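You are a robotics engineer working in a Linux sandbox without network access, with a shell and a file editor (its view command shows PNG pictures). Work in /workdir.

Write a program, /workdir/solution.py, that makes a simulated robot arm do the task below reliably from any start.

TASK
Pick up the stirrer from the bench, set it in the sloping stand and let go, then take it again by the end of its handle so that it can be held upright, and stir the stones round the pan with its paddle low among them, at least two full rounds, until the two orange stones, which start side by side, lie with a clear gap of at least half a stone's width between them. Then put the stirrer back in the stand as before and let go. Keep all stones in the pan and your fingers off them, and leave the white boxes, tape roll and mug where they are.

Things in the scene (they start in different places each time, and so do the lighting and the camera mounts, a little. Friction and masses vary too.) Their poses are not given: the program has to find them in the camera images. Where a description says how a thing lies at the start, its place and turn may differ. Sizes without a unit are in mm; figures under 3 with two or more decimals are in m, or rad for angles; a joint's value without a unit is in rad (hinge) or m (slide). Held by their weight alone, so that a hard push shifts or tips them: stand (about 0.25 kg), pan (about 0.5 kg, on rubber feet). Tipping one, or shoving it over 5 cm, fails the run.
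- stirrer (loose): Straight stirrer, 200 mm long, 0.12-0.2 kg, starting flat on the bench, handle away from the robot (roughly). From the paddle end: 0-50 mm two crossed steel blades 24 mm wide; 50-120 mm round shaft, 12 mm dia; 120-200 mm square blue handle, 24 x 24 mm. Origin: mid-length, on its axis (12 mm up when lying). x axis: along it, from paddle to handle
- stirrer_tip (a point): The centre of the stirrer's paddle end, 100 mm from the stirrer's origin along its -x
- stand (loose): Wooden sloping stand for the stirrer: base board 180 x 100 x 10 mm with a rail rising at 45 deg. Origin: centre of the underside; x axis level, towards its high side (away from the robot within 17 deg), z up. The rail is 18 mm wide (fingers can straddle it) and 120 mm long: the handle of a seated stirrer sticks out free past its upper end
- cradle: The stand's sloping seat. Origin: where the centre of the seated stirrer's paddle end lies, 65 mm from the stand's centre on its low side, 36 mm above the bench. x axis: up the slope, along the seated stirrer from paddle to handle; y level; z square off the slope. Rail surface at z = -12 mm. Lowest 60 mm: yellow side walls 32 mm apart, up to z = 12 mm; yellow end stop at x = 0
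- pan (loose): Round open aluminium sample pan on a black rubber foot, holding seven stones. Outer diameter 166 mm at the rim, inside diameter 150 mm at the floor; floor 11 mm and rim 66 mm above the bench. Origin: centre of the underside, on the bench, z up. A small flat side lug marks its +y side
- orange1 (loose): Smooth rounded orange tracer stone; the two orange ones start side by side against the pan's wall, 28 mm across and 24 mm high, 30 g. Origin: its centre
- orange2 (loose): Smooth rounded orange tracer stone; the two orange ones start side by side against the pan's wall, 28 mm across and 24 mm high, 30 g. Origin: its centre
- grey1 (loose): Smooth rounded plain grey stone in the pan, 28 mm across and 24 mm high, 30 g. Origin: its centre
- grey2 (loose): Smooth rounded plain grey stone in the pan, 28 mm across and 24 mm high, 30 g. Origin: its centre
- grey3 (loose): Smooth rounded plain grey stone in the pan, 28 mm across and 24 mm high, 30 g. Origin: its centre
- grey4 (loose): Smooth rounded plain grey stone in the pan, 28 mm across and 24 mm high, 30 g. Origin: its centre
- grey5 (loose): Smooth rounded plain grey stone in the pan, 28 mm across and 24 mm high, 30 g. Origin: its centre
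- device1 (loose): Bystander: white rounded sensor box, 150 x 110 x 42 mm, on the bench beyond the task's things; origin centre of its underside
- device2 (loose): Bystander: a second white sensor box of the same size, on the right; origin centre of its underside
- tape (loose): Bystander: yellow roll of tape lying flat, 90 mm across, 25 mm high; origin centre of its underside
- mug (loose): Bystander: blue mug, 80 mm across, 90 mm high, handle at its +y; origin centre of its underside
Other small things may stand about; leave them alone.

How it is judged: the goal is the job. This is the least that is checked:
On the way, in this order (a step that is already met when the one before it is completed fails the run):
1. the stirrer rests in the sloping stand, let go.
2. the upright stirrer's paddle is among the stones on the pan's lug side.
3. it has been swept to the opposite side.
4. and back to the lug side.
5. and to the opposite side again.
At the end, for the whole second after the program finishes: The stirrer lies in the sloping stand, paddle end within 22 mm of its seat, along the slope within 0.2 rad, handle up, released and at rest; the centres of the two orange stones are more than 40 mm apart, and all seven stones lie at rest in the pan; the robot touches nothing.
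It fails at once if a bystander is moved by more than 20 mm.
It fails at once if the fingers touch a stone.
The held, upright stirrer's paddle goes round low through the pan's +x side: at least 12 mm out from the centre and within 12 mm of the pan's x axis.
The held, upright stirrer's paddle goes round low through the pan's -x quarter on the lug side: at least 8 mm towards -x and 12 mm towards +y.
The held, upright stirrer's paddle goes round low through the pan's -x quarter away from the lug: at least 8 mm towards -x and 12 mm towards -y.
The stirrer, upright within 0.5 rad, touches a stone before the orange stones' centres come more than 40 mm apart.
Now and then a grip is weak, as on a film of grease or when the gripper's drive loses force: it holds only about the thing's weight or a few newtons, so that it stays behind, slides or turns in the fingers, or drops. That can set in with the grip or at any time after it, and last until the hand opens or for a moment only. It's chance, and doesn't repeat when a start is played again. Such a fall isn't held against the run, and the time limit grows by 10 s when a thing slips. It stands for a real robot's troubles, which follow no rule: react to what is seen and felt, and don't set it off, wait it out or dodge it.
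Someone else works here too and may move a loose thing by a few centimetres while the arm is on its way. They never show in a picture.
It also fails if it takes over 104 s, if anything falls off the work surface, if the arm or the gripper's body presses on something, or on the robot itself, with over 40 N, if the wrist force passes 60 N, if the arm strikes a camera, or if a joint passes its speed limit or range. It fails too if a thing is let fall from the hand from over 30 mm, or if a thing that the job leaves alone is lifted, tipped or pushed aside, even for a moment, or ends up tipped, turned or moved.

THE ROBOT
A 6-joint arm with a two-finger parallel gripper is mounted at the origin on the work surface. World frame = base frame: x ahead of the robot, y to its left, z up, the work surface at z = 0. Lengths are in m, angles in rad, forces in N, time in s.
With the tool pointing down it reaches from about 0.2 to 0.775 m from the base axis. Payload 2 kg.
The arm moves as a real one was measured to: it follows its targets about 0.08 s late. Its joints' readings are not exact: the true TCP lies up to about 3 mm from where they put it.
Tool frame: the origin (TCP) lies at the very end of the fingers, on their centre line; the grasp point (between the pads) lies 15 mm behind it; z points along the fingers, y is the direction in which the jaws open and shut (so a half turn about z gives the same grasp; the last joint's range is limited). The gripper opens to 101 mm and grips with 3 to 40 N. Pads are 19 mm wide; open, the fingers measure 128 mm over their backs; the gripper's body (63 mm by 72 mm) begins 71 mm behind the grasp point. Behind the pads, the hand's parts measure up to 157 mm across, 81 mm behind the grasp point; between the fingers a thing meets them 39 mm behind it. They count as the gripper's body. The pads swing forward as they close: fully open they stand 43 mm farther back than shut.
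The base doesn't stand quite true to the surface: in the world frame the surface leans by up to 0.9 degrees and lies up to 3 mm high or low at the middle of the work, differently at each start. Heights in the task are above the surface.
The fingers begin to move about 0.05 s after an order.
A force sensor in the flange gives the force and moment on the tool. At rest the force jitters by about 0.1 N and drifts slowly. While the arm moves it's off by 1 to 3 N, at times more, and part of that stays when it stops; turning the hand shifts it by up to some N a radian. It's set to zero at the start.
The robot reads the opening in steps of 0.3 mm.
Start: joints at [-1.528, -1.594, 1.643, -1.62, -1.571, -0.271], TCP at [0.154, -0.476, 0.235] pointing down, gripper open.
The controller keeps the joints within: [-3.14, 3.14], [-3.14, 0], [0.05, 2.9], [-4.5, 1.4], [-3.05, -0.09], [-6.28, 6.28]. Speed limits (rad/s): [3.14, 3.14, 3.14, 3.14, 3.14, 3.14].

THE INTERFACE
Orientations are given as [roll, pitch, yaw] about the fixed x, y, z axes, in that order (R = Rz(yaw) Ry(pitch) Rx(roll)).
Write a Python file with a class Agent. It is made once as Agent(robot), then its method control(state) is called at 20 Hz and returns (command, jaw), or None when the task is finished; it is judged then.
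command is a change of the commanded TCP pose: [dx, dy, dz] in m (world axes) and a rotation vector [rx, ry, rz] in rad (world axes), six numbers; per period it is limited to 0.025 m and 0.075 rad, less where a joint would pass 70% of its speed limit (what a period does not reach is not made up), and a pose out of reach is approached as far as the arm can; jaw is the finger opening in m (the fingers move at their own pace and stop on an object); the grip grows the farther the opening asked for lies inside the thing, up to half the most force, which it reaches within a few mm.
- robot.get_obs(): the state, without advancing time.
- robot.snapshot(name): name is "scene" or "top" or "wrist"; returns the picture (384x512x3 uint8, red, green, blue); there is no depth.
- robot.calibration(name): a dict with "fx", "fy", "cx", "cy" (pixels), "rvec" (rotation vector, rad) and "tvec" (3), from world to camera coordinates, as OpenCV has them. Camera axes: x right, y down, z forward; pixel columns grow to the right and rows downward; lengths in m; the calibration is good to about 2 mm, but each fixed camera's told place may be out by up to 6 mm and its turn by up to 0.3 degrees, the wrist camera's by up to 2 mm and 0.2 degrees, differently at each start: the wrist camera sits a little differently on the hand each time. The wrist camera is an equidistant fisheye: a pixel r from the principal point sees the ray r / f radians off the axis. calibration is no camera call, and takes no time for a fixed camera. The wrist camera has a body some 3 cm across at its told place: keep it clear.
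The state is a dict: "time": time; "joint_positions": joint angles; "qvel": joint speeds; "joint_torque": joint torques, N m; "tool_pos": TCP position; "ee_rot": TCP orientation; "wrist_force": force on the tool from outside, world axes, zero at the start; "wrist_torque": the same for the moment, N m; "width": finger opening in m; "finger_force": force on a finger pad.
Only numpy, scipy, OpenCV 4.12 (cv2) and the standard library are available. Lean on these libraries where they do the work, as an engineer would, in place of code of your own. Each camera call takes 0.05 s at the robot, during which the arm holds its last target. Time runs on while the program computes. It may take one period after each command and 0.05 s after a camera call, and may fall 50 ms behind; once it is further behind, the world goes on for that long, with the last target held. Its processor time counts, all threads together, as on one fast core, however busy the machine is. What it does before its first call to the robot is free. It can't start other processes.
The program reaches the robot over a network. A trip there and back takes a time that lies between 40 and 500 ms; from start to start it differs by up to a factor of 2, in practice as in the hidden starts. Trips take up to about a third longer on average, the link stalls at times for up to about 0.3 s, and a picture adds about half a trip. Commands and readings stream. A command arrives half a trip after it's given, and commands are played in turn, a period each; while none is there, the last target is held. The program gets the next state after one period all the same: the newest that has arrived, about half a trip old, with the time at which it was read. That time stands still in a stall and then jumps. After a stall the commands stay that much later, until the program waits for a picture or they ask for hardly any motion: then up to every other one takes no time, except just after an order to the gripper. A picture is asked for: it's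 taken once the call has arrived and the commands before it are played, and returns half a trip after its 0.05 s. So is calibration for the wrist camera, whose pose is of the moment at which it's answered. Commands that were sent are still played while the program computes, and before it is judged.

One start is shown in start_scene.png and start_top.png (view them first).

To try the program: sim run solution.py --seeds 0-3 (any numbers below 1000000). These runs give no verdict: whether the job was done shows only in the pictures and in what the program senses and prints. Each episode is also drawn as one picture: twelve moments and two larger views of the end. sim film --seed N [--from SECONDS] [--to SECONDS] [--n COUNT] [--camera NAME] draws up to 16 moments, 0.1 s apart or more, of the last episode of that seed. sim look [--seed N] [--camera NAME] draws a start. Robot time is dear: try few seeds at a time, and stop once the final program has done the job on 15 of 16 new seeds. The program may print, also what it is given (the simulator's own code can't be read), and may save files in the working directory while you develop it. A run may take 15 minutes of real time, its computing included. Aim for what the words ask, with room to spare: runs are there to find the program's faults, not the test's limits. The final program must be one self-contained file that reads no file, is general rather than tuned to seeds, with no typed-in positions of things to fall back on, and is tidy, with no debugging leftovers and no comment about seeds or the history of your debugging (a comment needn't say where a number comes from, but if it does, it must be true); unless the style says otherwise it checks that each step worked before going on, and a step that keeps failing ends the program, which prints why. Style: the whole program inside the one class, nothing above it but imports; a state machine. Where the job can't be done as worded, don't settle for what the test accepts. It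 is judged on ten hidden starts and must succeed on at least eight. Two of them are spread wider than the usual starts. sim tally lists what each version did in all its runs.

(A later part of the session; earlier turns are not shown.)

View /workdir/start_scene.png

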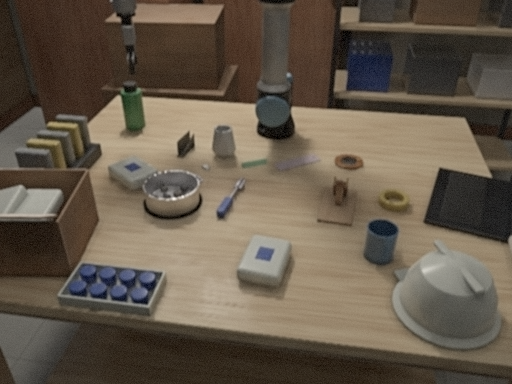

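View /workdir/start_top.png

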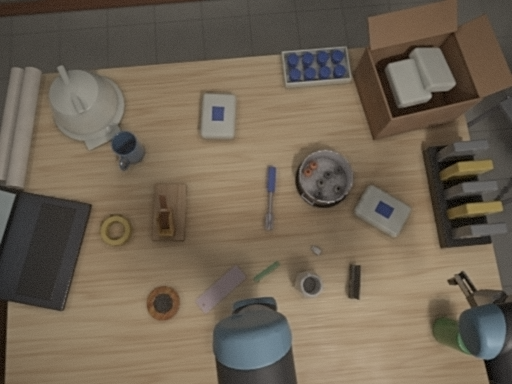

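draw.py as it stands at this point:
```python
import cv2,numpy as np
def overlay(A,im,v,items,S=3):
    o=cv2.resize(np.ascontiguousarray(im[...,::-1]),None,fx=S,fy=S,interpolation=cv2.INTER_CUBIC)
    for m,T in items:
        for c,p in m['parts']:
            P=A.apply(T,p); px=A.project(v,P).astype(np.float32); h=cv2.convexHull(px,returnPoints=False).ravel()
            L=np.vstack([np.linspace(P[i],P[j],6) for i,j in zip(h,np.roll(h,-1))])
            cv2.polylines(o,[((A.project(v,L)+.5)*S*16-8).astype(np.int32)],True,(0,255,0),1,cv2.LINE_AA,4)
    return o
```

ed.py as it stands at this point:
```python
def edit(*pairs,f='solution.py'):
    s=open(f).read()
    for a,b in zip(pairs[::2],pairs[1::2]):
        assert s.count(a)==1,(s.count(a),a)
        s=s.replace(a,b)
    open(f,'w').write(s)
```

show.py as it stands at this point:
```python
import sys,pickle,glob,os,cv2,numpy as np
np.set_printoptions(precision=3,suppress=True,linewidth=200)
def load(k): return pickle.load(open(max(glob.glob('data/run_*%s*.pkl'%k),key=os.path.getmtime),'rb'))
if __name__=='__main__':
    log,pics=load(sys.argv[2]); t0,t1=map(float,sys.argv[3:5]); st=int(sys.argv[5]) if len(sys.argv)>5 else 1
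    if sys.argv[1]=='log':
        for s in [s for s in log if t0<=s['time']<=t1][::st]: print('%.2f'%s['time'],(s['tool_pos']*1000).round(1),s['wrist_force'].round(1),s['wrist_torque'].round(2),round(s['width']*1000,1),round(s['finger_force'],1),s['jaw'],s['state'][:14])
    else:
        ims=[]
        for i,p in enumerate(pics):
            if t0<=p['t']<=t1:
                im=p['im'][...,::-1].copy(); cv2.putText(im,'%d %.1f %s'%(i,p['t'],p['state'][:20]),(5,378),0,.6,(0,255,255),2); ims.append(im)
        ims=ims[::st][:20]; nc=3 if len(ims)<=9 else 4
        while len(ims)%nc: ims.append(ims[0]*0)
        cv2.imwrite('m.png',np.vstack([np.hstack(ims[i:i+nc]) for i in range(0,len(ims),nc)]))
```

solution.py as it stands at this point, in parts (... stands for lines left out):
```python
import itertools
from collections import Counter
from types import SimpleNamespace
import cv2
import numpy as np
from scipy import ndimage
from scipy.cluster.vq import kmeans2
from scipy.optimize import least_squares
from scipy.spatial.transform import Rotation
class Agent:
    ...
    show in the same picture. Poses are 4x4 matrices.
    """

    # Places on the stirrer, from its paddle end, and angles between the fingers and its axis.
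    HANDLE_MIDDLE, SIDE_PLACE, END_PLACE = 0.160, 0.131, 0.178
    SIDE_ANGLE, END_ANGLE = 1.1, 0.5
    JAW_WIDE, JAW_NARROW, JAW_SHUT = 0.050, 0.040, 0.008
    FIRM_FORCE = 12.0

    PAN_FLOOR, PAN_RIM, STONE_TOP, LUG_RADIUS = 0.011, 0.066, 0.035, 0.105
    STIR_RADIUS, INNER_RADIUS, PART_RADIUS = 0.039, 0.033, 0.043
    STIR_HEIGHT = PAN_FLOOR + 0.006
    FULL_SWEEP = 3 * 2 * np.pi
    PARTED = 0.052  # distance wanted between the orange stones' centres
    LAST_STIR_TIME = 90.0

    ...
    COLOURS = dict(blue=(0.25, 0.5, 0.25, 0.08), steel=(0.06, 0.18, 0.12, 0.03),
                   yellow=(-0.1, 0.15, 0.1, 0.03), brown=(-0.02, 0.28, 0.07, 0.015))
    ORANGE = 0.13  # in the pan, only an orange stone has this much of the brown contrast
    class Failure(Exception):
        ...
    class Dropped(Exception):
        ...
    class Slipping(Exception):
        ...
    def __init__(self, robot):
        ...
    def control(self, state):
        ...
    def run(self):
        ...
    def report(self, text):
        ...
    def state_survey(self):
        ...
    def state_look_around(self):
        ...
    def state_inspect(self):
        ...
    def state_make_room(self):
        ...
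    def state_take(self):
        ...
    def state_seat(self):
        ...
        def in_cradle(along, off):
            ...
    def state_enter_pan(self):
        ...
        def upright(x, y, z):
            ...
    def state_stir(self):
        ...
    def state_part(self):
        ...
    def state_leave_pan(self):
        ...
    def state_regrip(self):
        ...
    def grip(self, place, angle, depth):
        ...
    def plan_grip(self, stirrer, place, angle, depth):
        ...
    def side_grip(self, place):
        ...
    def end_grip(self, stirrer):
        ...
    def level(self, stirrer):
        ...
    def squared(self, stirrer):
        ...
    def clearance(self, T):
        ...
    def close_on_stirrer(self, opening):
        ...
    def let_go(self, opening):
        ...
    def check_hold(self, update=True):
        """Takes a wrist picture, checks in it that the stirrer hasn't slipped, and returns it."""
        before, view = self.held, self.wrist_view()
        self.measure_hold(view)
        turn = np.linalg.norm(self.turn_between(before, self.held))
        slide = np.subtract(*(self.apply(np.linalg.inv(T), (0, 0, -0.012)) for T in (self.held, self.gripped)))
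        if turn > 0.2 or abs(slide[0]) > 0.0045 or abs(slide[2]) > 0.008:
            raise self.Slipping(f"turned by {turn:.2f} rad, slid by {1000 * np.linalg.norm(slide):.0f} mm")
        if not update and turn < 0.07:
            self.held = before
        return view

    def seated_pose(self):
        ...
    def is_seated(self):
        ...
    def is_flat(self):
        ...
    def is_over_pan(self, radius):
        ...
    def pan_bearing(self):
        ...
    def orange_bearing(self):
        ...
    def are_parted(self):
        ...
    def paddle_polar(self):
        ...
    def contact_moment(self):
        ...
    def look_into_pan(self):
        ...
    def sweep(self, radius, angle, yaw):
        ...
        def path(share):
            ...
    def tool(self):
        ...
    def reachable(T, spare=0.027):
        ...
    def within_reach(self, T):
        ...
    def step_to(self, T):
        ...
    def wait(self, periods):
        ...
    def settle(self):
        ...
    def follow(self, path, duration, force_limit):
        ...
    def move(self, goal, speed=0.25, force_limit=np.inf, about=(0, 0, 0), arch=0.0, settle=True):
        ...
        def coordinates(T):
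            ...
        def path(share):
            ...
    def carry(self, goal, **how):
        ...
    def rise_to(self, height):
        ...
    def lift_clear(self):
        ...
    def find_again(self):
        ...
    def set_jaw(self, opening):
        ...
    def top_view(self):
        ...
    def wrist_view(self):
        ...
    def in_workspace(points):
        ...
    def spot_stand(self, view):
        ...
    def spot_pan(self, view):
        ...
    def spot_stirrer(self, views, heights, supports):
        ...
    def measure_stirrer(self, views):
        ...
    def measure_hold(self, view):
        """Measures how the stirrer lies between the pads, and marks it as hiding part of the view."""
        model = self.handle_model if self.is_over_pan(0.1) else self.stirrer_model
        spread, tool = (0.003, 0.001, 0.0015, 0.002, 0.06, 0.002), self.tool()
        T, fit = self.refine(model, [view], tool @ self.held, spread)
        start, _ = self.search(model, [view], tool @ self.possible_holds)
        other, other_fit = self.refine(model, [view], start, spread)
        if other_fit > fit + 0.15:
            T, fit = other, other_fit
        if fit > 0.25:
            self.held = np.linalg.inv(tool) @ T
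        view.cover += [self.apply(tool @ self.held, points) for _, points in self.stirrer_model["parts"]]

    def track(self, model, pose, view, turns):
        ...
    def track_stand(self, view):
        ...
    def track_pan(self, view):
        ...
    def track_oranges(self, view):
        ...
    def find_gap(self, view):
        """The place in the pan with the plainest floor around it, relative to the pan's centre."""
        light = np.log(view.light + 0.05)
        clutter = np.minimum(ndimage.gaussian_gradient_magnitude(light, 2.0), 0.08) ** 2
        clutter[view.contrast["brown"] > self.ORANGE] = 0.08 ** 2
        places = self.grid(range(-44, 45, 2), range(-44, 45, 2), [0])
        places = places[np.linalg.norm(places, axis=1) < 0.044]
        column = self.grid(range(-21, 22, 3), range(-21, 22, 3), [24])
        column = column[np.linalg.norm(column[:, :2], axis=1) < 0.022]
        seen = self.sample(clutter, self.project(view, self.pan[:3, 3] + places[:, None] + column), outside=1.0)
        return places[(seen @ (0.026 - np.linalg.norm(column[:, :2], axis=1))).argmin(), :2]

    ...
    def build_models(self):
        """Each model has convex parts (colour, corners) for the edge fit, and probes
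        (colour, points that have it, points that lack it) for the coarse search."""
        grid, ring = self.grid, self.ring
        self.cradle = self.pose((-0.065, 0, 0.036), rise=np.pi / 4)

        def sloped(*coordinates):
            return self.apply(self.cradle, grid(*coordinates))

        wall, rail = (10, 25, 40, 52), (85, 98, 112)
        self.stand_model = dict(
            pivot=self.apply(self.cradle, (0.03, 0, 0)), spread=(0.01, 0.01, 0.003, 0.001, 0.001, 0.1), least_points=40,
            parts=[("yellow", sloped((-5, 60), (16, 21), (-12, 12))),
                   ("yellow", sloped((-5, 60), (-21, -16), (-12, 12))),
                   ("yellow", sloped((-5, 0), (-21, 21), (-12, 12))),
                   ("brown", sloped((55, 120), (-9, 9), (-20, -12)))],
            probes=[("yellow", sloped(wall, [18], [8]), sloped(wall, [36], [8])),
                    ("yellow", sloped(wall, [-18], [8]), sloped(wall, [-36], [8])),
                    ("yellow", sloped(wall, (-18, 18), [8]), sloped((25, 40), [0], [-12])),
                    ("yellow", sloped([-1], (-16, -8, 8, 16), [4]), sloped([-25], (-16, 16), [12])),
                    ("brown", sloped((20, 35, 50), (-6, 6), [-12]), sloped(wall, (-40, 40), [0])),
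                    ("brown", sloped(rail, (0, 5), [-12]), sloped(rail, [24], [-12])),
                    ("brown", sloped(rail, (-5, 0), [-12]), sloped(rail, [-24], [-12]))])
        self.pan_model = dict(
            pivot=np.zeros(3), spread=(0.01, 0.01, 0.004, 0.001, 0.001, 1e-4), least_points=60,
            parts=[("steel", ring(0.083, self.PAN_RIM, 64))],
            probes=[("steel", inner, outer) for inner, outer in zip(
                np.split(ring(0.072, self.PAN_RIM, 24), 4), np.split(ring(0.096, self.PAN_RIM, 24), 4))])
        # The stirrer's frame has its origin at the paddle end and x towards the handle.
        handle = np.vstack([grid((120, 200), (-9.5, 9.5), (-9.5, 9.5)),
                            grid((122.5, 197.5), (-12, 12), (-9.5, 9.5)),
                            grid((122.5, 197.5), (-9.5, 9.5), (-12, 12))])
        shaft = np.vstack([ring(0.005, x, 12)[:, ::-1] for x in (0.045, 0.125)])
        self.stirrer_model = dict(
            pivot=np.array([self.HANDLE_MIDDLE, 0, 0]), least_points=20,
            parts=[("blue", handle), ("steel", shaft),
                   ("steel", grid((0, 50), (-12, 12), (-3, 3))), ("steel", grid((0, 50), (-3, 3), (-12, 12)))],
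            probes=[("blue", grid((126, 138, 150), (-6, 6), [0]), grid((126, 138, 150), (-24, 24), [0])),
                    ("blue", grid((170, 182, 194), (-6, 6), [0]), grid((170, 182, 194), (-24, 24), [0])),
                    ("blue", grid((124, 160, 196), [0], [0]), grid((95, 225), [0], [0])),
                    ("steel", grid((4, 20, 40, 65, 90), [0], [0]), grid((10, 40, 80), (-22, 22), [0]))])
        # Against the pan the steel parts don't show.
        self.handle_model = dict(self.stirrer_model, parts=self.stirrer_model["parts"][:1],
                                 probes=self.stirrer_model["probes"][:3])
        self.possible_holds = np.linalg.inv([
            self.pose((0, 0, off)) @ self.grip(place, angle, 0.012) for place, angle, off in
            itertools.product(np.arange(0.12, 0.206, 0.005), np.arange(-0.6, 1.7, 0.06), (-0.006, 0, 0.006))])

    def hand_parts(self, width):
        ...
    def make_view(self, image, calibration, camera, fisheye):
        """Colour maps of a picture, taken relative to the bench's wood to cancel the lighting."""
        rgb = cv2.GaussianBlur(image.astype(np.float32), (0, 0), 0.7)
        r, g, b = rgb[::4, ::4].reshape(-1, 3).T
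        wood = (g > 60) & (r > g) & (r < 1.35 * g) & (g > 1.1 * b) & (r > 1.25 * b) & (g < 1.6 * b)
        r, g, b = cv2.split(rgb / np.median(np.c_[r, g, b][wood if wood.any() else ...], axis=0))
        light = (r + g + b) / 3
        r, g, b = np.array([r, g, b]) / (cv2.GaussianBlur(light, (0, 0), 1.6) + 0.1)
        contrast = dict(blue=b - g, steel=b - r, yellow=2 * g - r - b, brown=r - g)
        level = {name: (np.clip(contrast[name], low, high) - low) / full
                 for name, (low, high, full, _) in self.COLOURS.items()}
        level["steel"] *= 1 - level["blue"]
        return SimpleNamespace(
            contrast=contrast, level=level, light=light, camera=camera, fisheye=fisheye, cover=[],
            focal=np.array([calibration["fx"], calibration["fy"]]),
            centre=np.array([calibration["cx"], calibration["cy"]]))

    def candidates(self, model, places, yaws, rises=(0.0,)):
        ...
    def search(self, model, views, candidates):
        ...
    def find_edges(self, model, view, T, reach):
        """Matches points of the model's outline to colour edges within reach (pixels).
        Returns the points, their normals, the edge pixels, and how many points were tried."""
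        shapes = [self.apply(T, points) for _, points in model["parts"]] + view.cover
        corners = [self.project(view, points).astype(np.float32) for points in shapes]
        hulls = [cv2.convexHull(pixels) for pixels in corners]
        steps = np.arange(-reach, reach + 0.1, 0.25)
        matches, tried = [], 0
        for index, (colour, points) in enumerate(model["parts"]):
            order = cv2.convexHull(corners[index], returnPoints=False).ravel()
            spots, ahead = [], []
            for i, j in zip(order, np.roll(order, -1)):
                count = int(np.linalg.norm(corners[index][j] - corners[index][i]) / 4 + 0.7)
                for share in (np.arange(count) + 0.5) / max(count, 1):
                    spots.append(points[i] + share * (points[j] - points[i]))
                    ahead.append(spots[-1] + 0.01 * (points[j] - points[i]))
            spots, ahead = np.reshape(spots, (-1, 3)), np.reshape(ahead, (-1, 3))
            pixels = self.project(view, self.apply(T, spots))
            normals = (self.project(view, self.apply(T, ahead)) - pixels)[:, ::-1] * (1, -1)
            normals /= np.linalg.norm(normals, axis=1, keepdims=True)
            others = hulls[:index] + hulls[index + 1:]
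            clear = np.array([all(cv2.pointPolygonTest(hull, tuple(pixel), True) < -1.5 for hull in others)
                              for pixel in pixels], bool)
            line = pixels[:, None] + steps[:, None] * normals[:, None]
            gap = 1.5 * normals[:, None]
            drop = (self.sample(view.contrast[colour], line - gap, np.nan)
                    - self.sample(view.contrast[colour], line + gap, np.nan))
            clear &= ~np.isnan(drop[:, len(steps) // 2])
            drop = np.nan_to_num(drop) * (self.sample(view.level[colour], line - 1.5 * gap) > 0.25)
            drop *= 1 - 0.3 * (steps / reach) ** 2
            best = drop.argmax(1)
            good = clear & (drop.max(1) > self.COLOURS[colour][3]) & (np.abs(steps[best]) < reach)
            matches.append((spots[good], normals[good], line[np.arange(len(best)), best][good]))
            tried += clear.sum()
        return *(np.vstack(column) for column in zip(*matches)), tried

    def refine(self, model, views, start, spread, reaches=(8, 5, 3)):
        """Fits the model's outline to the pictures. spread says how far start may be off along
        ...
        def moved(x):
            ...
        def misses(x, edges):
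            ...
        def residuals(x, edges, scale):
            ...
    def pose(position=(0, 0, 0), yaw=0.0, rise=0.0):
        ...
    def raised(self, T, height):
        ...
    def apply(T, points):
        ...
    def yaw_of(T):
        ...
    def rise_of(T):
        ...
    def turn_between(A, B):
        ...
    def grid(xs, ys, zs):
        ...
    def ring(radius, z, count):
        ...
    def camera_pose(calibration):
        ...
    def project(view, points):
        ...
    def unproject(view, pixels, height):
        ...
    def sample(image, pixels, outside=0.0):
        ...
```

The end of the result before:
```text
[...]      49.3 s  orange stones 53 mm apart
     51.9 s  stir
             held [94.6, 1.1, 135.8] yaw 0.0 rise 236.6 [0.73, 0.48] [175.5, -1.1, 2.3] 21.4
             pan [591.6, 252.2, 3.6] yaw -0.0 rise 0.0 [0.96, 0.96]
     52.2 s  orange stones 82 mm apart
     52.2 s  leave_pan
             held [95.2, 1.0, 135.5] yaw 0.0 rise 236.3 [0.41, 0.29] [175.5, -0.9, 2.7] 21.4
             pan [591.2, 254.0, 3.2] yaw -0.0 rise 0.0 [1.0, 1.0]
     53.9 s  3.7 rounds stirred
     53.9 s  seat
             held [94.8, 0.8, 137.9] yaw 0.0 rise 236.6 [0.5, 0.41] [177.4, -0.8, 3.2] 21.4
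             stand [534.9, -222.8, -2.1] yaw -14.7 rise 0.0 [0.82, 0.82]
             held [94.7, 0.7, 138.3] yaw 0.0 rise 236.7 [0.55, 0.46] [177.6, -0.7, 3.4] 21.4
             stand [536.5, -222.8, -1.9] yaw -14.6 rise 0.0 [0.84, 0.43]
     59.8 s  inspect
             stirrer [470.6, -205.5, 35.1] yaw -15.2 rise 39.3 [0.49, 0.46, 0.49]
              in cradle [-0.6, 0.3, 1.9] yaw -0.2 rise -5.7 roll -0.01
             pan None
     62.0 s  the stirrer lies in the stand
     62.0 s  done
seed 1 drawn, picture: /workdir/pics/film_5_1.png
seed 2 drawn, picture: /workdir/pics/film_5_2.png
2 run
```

```bash
cd /workdir; cat > ov.py <<'E'
from show import *
from solution import Agent
from draw import overlay
A=Agent(None); O=[]
for a in sys.argv[1:]:
    k,ts=a.split(':'); log,pics=load(k)
    for t in map(float,ts.split(',')):
        i=int(np.argmin([abs(p['t']-t) for p in pics])); p=pics[i]; n=pics[min(i+1,len(pics)-1)]
        v=A.make_view(p['im'],p['cal'],p['cam'],p['fish'])
        h=n['held'] if n['held'] is not None else p['held']
        T=p['tool']@h if p['held'] is not None else n['stirrer']
        o=overlay(A,p['im'],v,[(m,T) for m,T in [(A.stirrer_model,T),(A.pan_model,n['pan']),(A.stand_model,n['stand'])] if T is not None],2)[:640,200:850].copy()
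        cv2.putText(o,'%d %.1f %s'%(i,p['t'],p['state'][:20]),(5,630),0,.8,(0,255,255),2); O.append(o)
while len(O)%3: O.append(O[0]*0)
cv2.imwrite('m.png',np.vstack([np.hstack(O[i:i+3]) for i in range(0,len(O),3)]))
E
python3 ov.py 9141762659:36.7,53.6,59 9141764049:5,16.3,17.2,24.5,34.1,53.9
```

View /workdir/m.png

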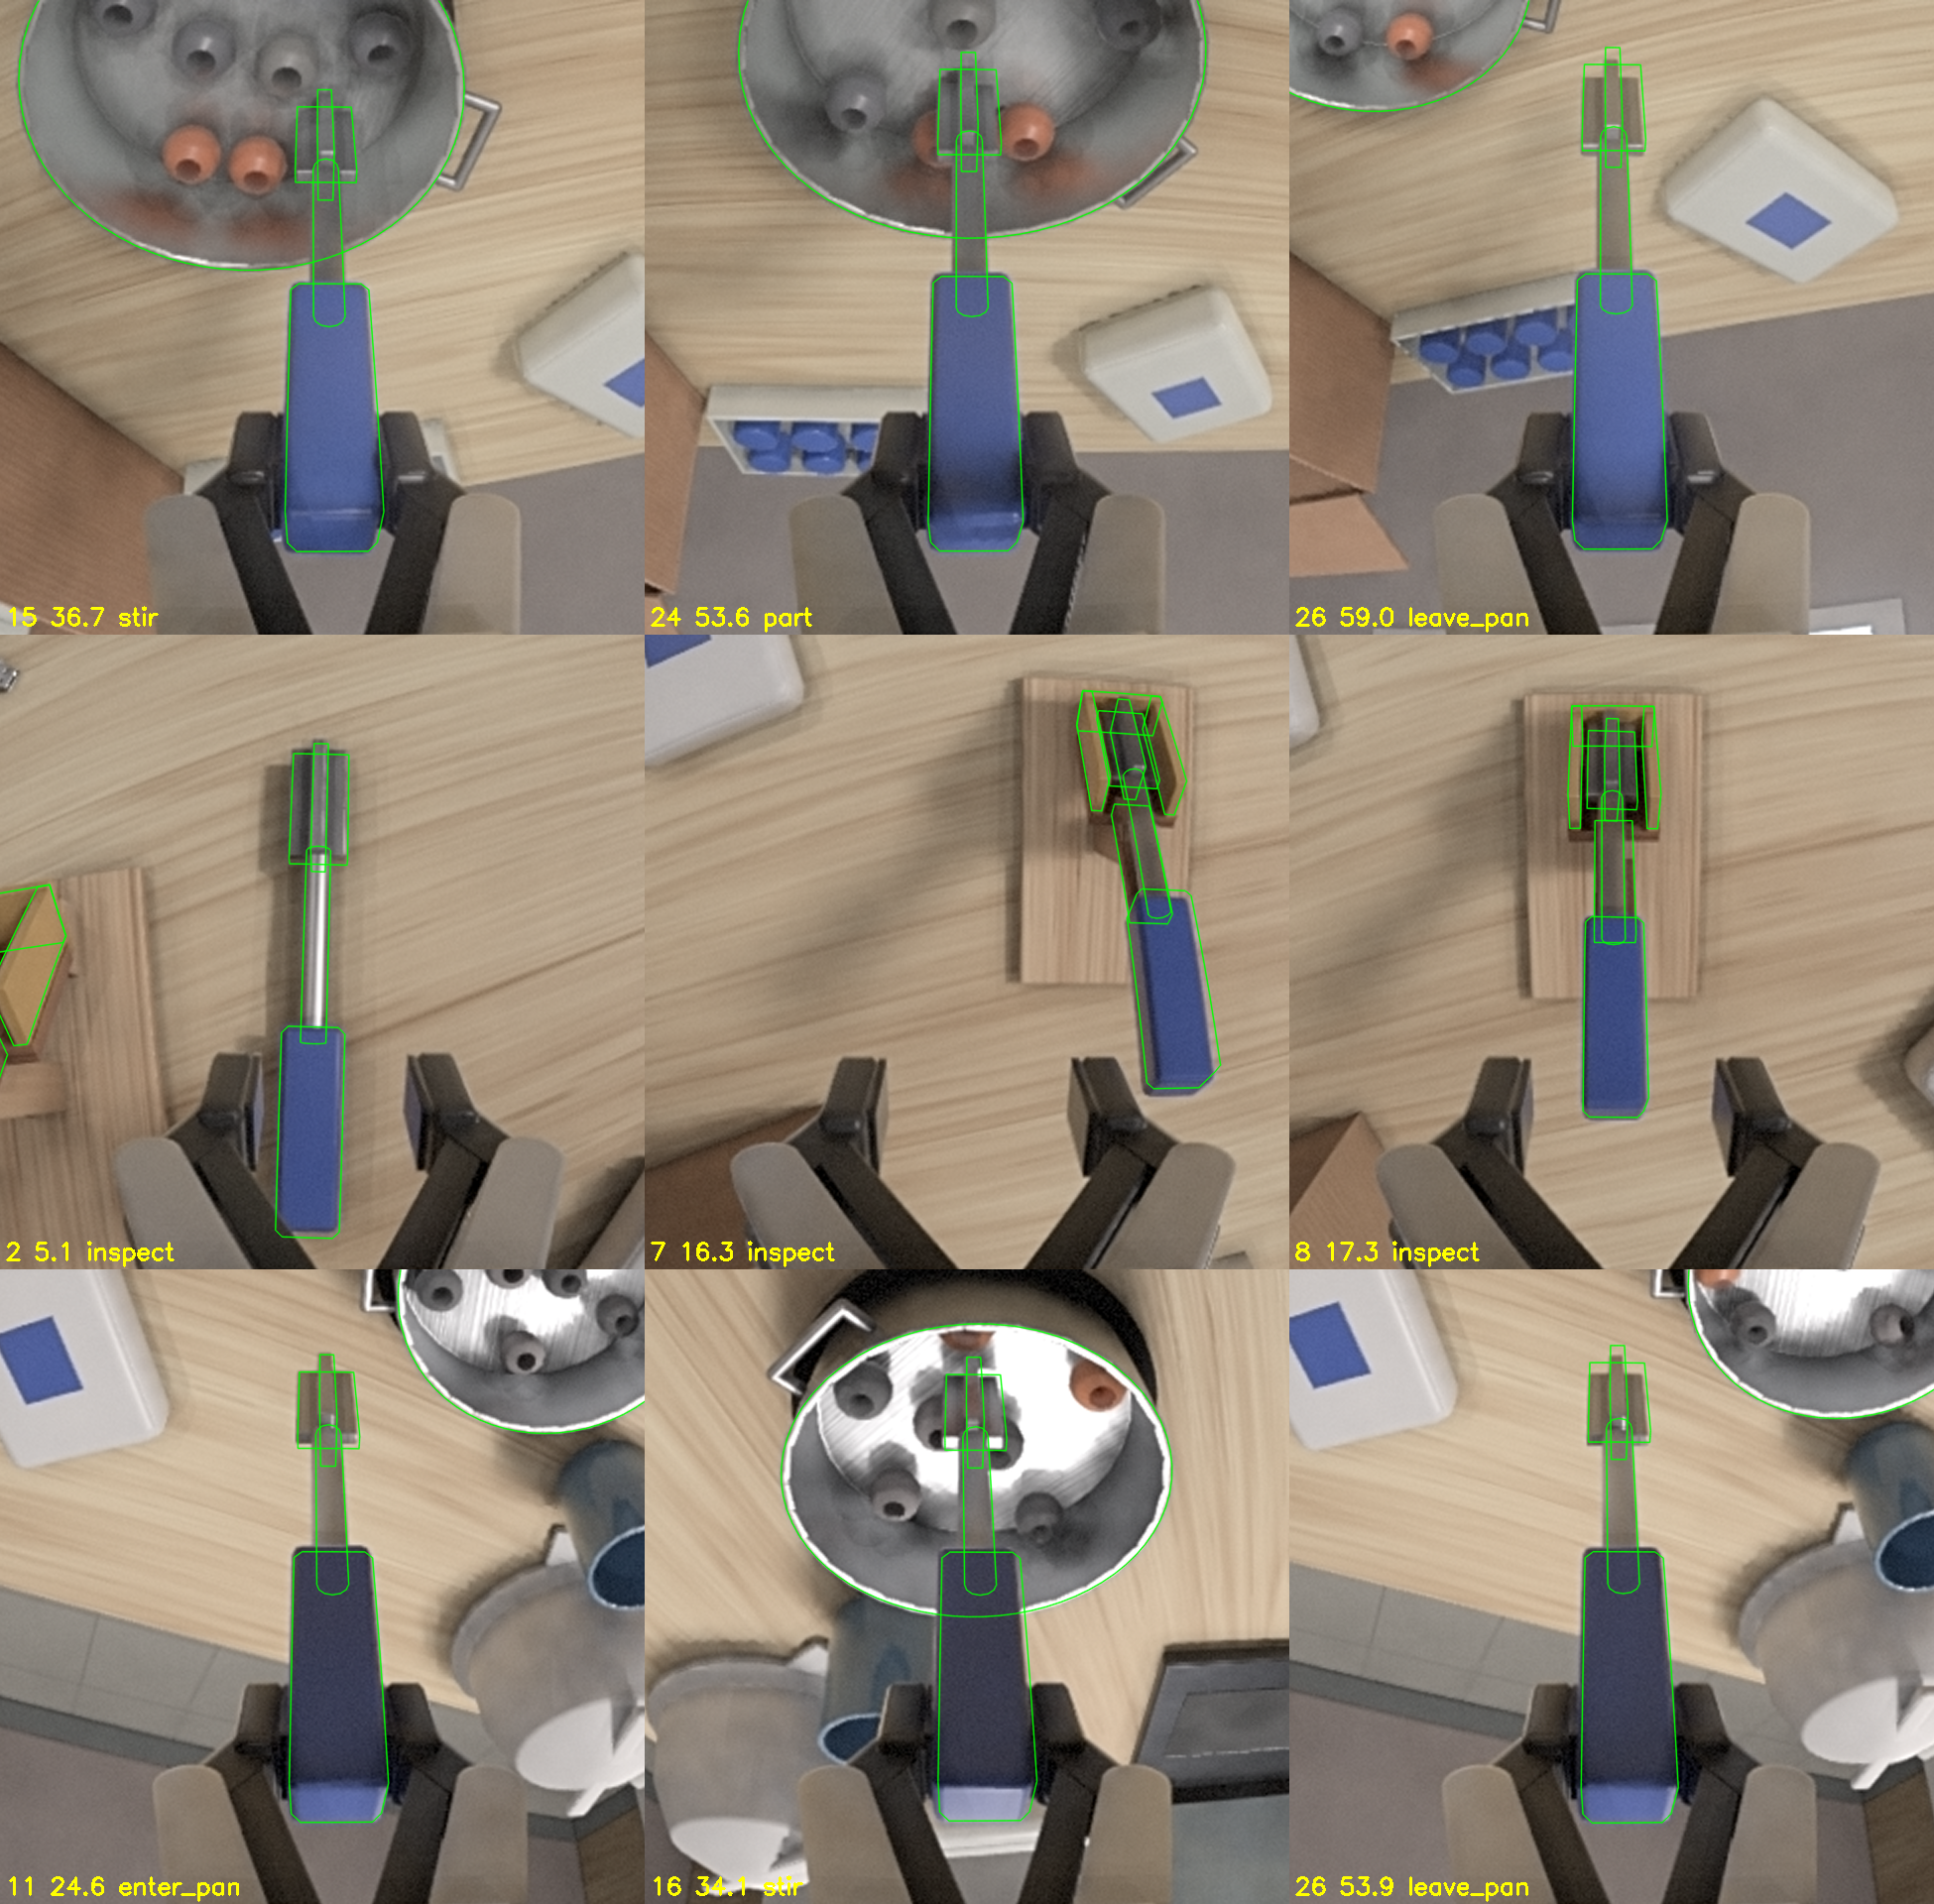

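```bash
cd /workdir; cat > ev.py <<'E'
from show import *
from solution import Agent
from draw import overlay
A=Agent(None); A.obs={'time':0}; F=[]; O=[]
r0=A.refine
def rf(*a,**k):
    r=r0(*a,**k); F.append(round(float(r[1]),2)); return r
A.refine=rf
for k in sys.argv[1:]:
    log,pics=load(k); A.held=None; prev=None; H=[];P=[];S=[]
    for i,p in enumerate(pics):
        if not p['fish']: continue
        w=min(log,key=lambda s:abs(s['time']-p['t']))['width']
        v=A.make_view(p['im'],p['cal'],p['cam'],True); v.cover=[A.apply(p['tool'],q) for q in A.hand_parts(w)]
        A.tool=lambda:p['tool']; A.target=p['tool']; A.pan=p['pan']; A.stand=p['stand']
        if p['held'] is None:
            A.held=None
            if p['state']=='inspect':
                if prev is not None:
                    T=A.measure_stirrer([prev,v]); prev=None
                    if T is None: print('NONE',F[-3:]); continue
                    if T[2,0]>.3: T=np.linalg.inv(A.stand@A.cradle)@T
                    print(i,T[:3,3]*1000,'rise %.1f roll %.2f'%(np.degrees(np.arcsin(T[2,0])),T[2,1]),F[-3:])
                else: prev=v
        else:
            if A.held is None: A.held=A.gripped=p['held']
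            A.measure_hold(v); H.append('%.1f/%.2f'%(np.degrees(A.rise_of(A.held)),F[-2])+str((A.apply(np.linalg.inv(A.held),(0,0,-.012))*1000).round().astype(int)[::2]))
            if i in(4,5,11,15,24,26): O.append(overlay(A,p['im'],v,[(A.stirrer_model,p['tool']@A.held)],3)[:860,640:940])
            if p['state']=='seat': S.append((A.track_stand(v),(A.stand[:3,3]*1000).round(1).tolist(),F[-2:]))
            elif A.track_pan(v): P.append(np.r_[A.pan[:3,3]*1000,max(F[-2:])])
    print(' '.join(H)); print(np.mean(P,0),np.std(P,0)); print(S)
O=O[:12]
while len(O)%6: O.append(O[0]*0)
cv2.imwrite('m.png',np.vstack([np.hstack(O[i:i+6]) for i in range(0,len(O),6)]))
E
python3 ev.py 9141762659 9141764049 | grep -v '/'
python3 - <<'E'
from ed import edit
edit('''            drop = np.nan_to_num(drop) * (self.sample(view.level[colour], line - 1.5 * gap) > 0.25)
            drop *= 1 - 0.3 * (steps / reach) ** 2
            best = drop.argmax(1)
            good = clear & (drop.max(1) > self.COLOURS[colour][3]) & (np.abs(steps[best]) < reach)
''','''            drop = np.nan_to_num(drop) * (self.sample(view.level[colour], line - 1.5 * gap) > 0.25)
            drop = drop / self.COLOURS[colour][3]
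            # Colour is blurred in the pictures; a step in brightness places the edge exactly,
            # and is all there is to go by where polished steel mirrors its surroundings.
            drop = np.where(drop > 1, drop, 0.4 if colour == "steel" and "mirrors" in model else 0)
            step = np.abs(self.sample(view.shade, line - 0.5 * gap) - self.sample(view.shade, line + 0.5 * gap))
            strength = drop * (1 + np.minimum(step, 0.4) / 0.07) * (1 - 0.4 * (steps / reach) ** 2)
            best = strength.argmax(1)
            good = clear & (strength.max(1) > 1) & (np.abs(steps[best]) < reach)
''',
'level=level, light=light, camera=camera, fisheye=fisheye, cover=[],','level=level, shade=np.log(light + 0.1), camera=camera, fisheye=fisheye, cover=[],',
'''        light = np.log(view.light + 0.05)
''','','gaussian_gradient_magnitude(light,','gaussian_gradient_magnitude(view.shade,',
'least_points=20,','least_points=20, mirrors=True,',
'ring(0.005, x, 12)','ring(0.0057, x, 12)',
'''        model = self.handle_model if self.is_over_pan(0.1) else self.stirrer_model
        spread, tool = (0.003, 0.001, 0.0015, 0.002, 0.06, 0.002), self.tool()
        T, fit = self.refine(model, [view], tool @ self.held, spread)
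        start, _ = self.search(model, [view], tool @ self.possible_holds)
''','''        model = dict(self.stirrer_model, pivot=self.apply(np.linalg.inv(self.gripped), self.PAD_CENTRE))
        spread, tool = (0.003, 0.002, 0.001, 0.002, 0.06, 0.003), self.tool()
        expected = self.pose(self.PAD_CENTRE - self.apply(self.held, model["pivot"])) @ self.held
        T, fit = self.refine(model, [view], tool @ expected, spread, reaches=(12, 8, 5, 3))
        start, _ = self.search(self.handle_model, [view], tool @ self.possible_holds)
        start, _ = self.refine(self.handle_model, [view], start, spread)
''',
'other, other_fit = self.refine(model, [view], start, spread)','other, other_fit = self.refine(model, [view], start, spread, reaches=(12, 8, 5, 3))',
'np.linalg.inv(T), (0, 0, -0.012))','np.linalg.inv(T), self.PAD_CENTRE)',
'''    FIRM_FORCE = 12.0
''','''    FIRM_FORCE = 12.0
    PAD_CENTRE = np.array([0, 0, -0.012])
''')
E
echo; python3 ev.py 9141762659 9141764049
```

View /workdir/m.png

```text
2 [442.683  -7.141  12.92 ] rise 0.6 roll -0.04 [0.89, 0.84, 0.84]
4 [454.19   23.497  12.883] rise -0.7 roll -0.00 [0.84, 0.84, 0.8]
10 [-0.324 -0.104  2.208] rise -5.1 roll -0.12 [0.87, 0.74, 0.51]
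30 [-0.745 -1.188  1.737] rise -5.6 roll 0.01 [0.74, 0.68, 0.66]
[ 538.635 -185.213   -1.753    0.979] [0.875 1.093 0.407 0.019]
[(True, [459.5, 222.3, 2.3], [0.45, 0.91]), (True, [459.3, 221.9, 2.9], [0.8, 0.35]), (True, [459.3, 221.6, 3.3], [0.82, 0.83]), (True, [460.8, 221.9, 3.7], [0.92, 0.37])]
2 [442.636 -61.888   7.908] rise 3.3 roll 0.01 [0.83, 0.68, 0.67]
8 [-0.347 -0.704 -4.485] rise -2.4 roll -0.04 [0.48, 0.44, 0.46]
30 [-0.552  0.283  1.891] rise -5.7 roll -0.01 [0.49, 0.46, 0.49]
[591.714 252.497   2.645   0.983] [0.455 1.003 0.549 0.013]
[(True, [534.1, -221.5, -0.6], [0.77, 0.77]), (True, [535.0, -222.2, -0.6], [0.71, 0.14]), (True, [534.9, -222.8, -2.1], [0.82, 0.82]), (True, [536.5, -222.8, -1.9], [0.84, 0.43])]

2 [441.912  -6.571  10.627] rise 1.1 roll -0.01 [0.84, 0.72, 0.74]
4 [453.386  23.952  10.428] rise 0.7 roll -0.00 [0.72, 0.74, 0.68]
10 [ 1.409 -0.309  3.251] rise -5.0 roll -0.02 [0.81, 0.71, 0.66]
30 [ 1.188 -1.342  3.773] rise -6.0 roll -0.01 [0.79, 0.47, 0.65]
207.1/0.77[134   6] 206.9/0.77[134   6] 207.2/0.65[134   6] 240.9/0.49[175  -1] 240.3/0.81[174  -1] 240.3/0.80[174  -1] 238.1/0.30[174  -1] 238.1/0.42[174  -1] 240.0/0.28[174  -1] 238.2/0.51[174  -1] 238.1/0.48[174  -1] 238.7/0.47[174  -1] 238.2/0.32[175  -1] 236.4/0.47[175  -1] 236.6/0.63[175  -1] 235.9/0.64[175  -1] 234.5/0.00[174  -1] 234.7/0.49[175  -1] 235.1/0.30[175  -1] 235.0/0.31[175  -1]
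[ 538.539 -185.117   -1.509    0.97 ] [1.095 1.134 0.851 0.027]
[(True, [460.3, 223.0, 1.5], [0.55, 0.86]), (True, [459.8, 222.3, 2.7], [0.95, 0.34]), (True, [459.8, 221.8, 3.1], [0.86, 0.86]), (True, [460.5, 222.4, 3.5], [0.92, 0.36])]
2 [441.067 -61.995   8.009] rise 1.8 roll 0.02 [0.65, 0.67, 0.59]
8 [ 1.86  -0.613  2.583] rise -4.1 roll -0.05 [0.65, 0.64, 0.58]
30 [ 1.255 -0.248  3.294] rise -5.1 roll 0.35 [0.62, 0.67, 0.69]
206.3/0.92[134   6] 206.5/0.92[134   6] 206.2/1.00[134   6] 239.2/0.48[175  -1] 238.8/0.26[174  -1] 238.5/0.30[174  -1] 238.2/0.45[174  -1] 237.9/0.28[174  -1] 238.3/0.47[174  -1] 238.7/0.65[175  -1] 239.3/0.47[174  -1] 238.8/0.49[174  -1] 239.5/0.48[174  -1] 239.3/0.48[174  -1] 238.8/0.48[174  -1] 238.9/0.47[174  -1] 238.9/0.48[175  -1] 239.1/0.49[174  -1] 239.1/0.47[174  -1] 239.2/0.48[174  -1] 239.7/0.50[175  -1] 239.7/0.50[175  -1]
[592.055 252.629   2.652   0.956] [0.639 1.138 0.763 0.027]
[(True, [534.9, -222.2, -1.3], [0.93, 0.93]), (True, [536.7, -222.5, -2.1], [0.95, 0.16]), (True, [534.9, -222.8, -1.9], [0.84, 0.84]), (True, [536.4, -222.2, -2.5], [0.92, 0.33])]
```

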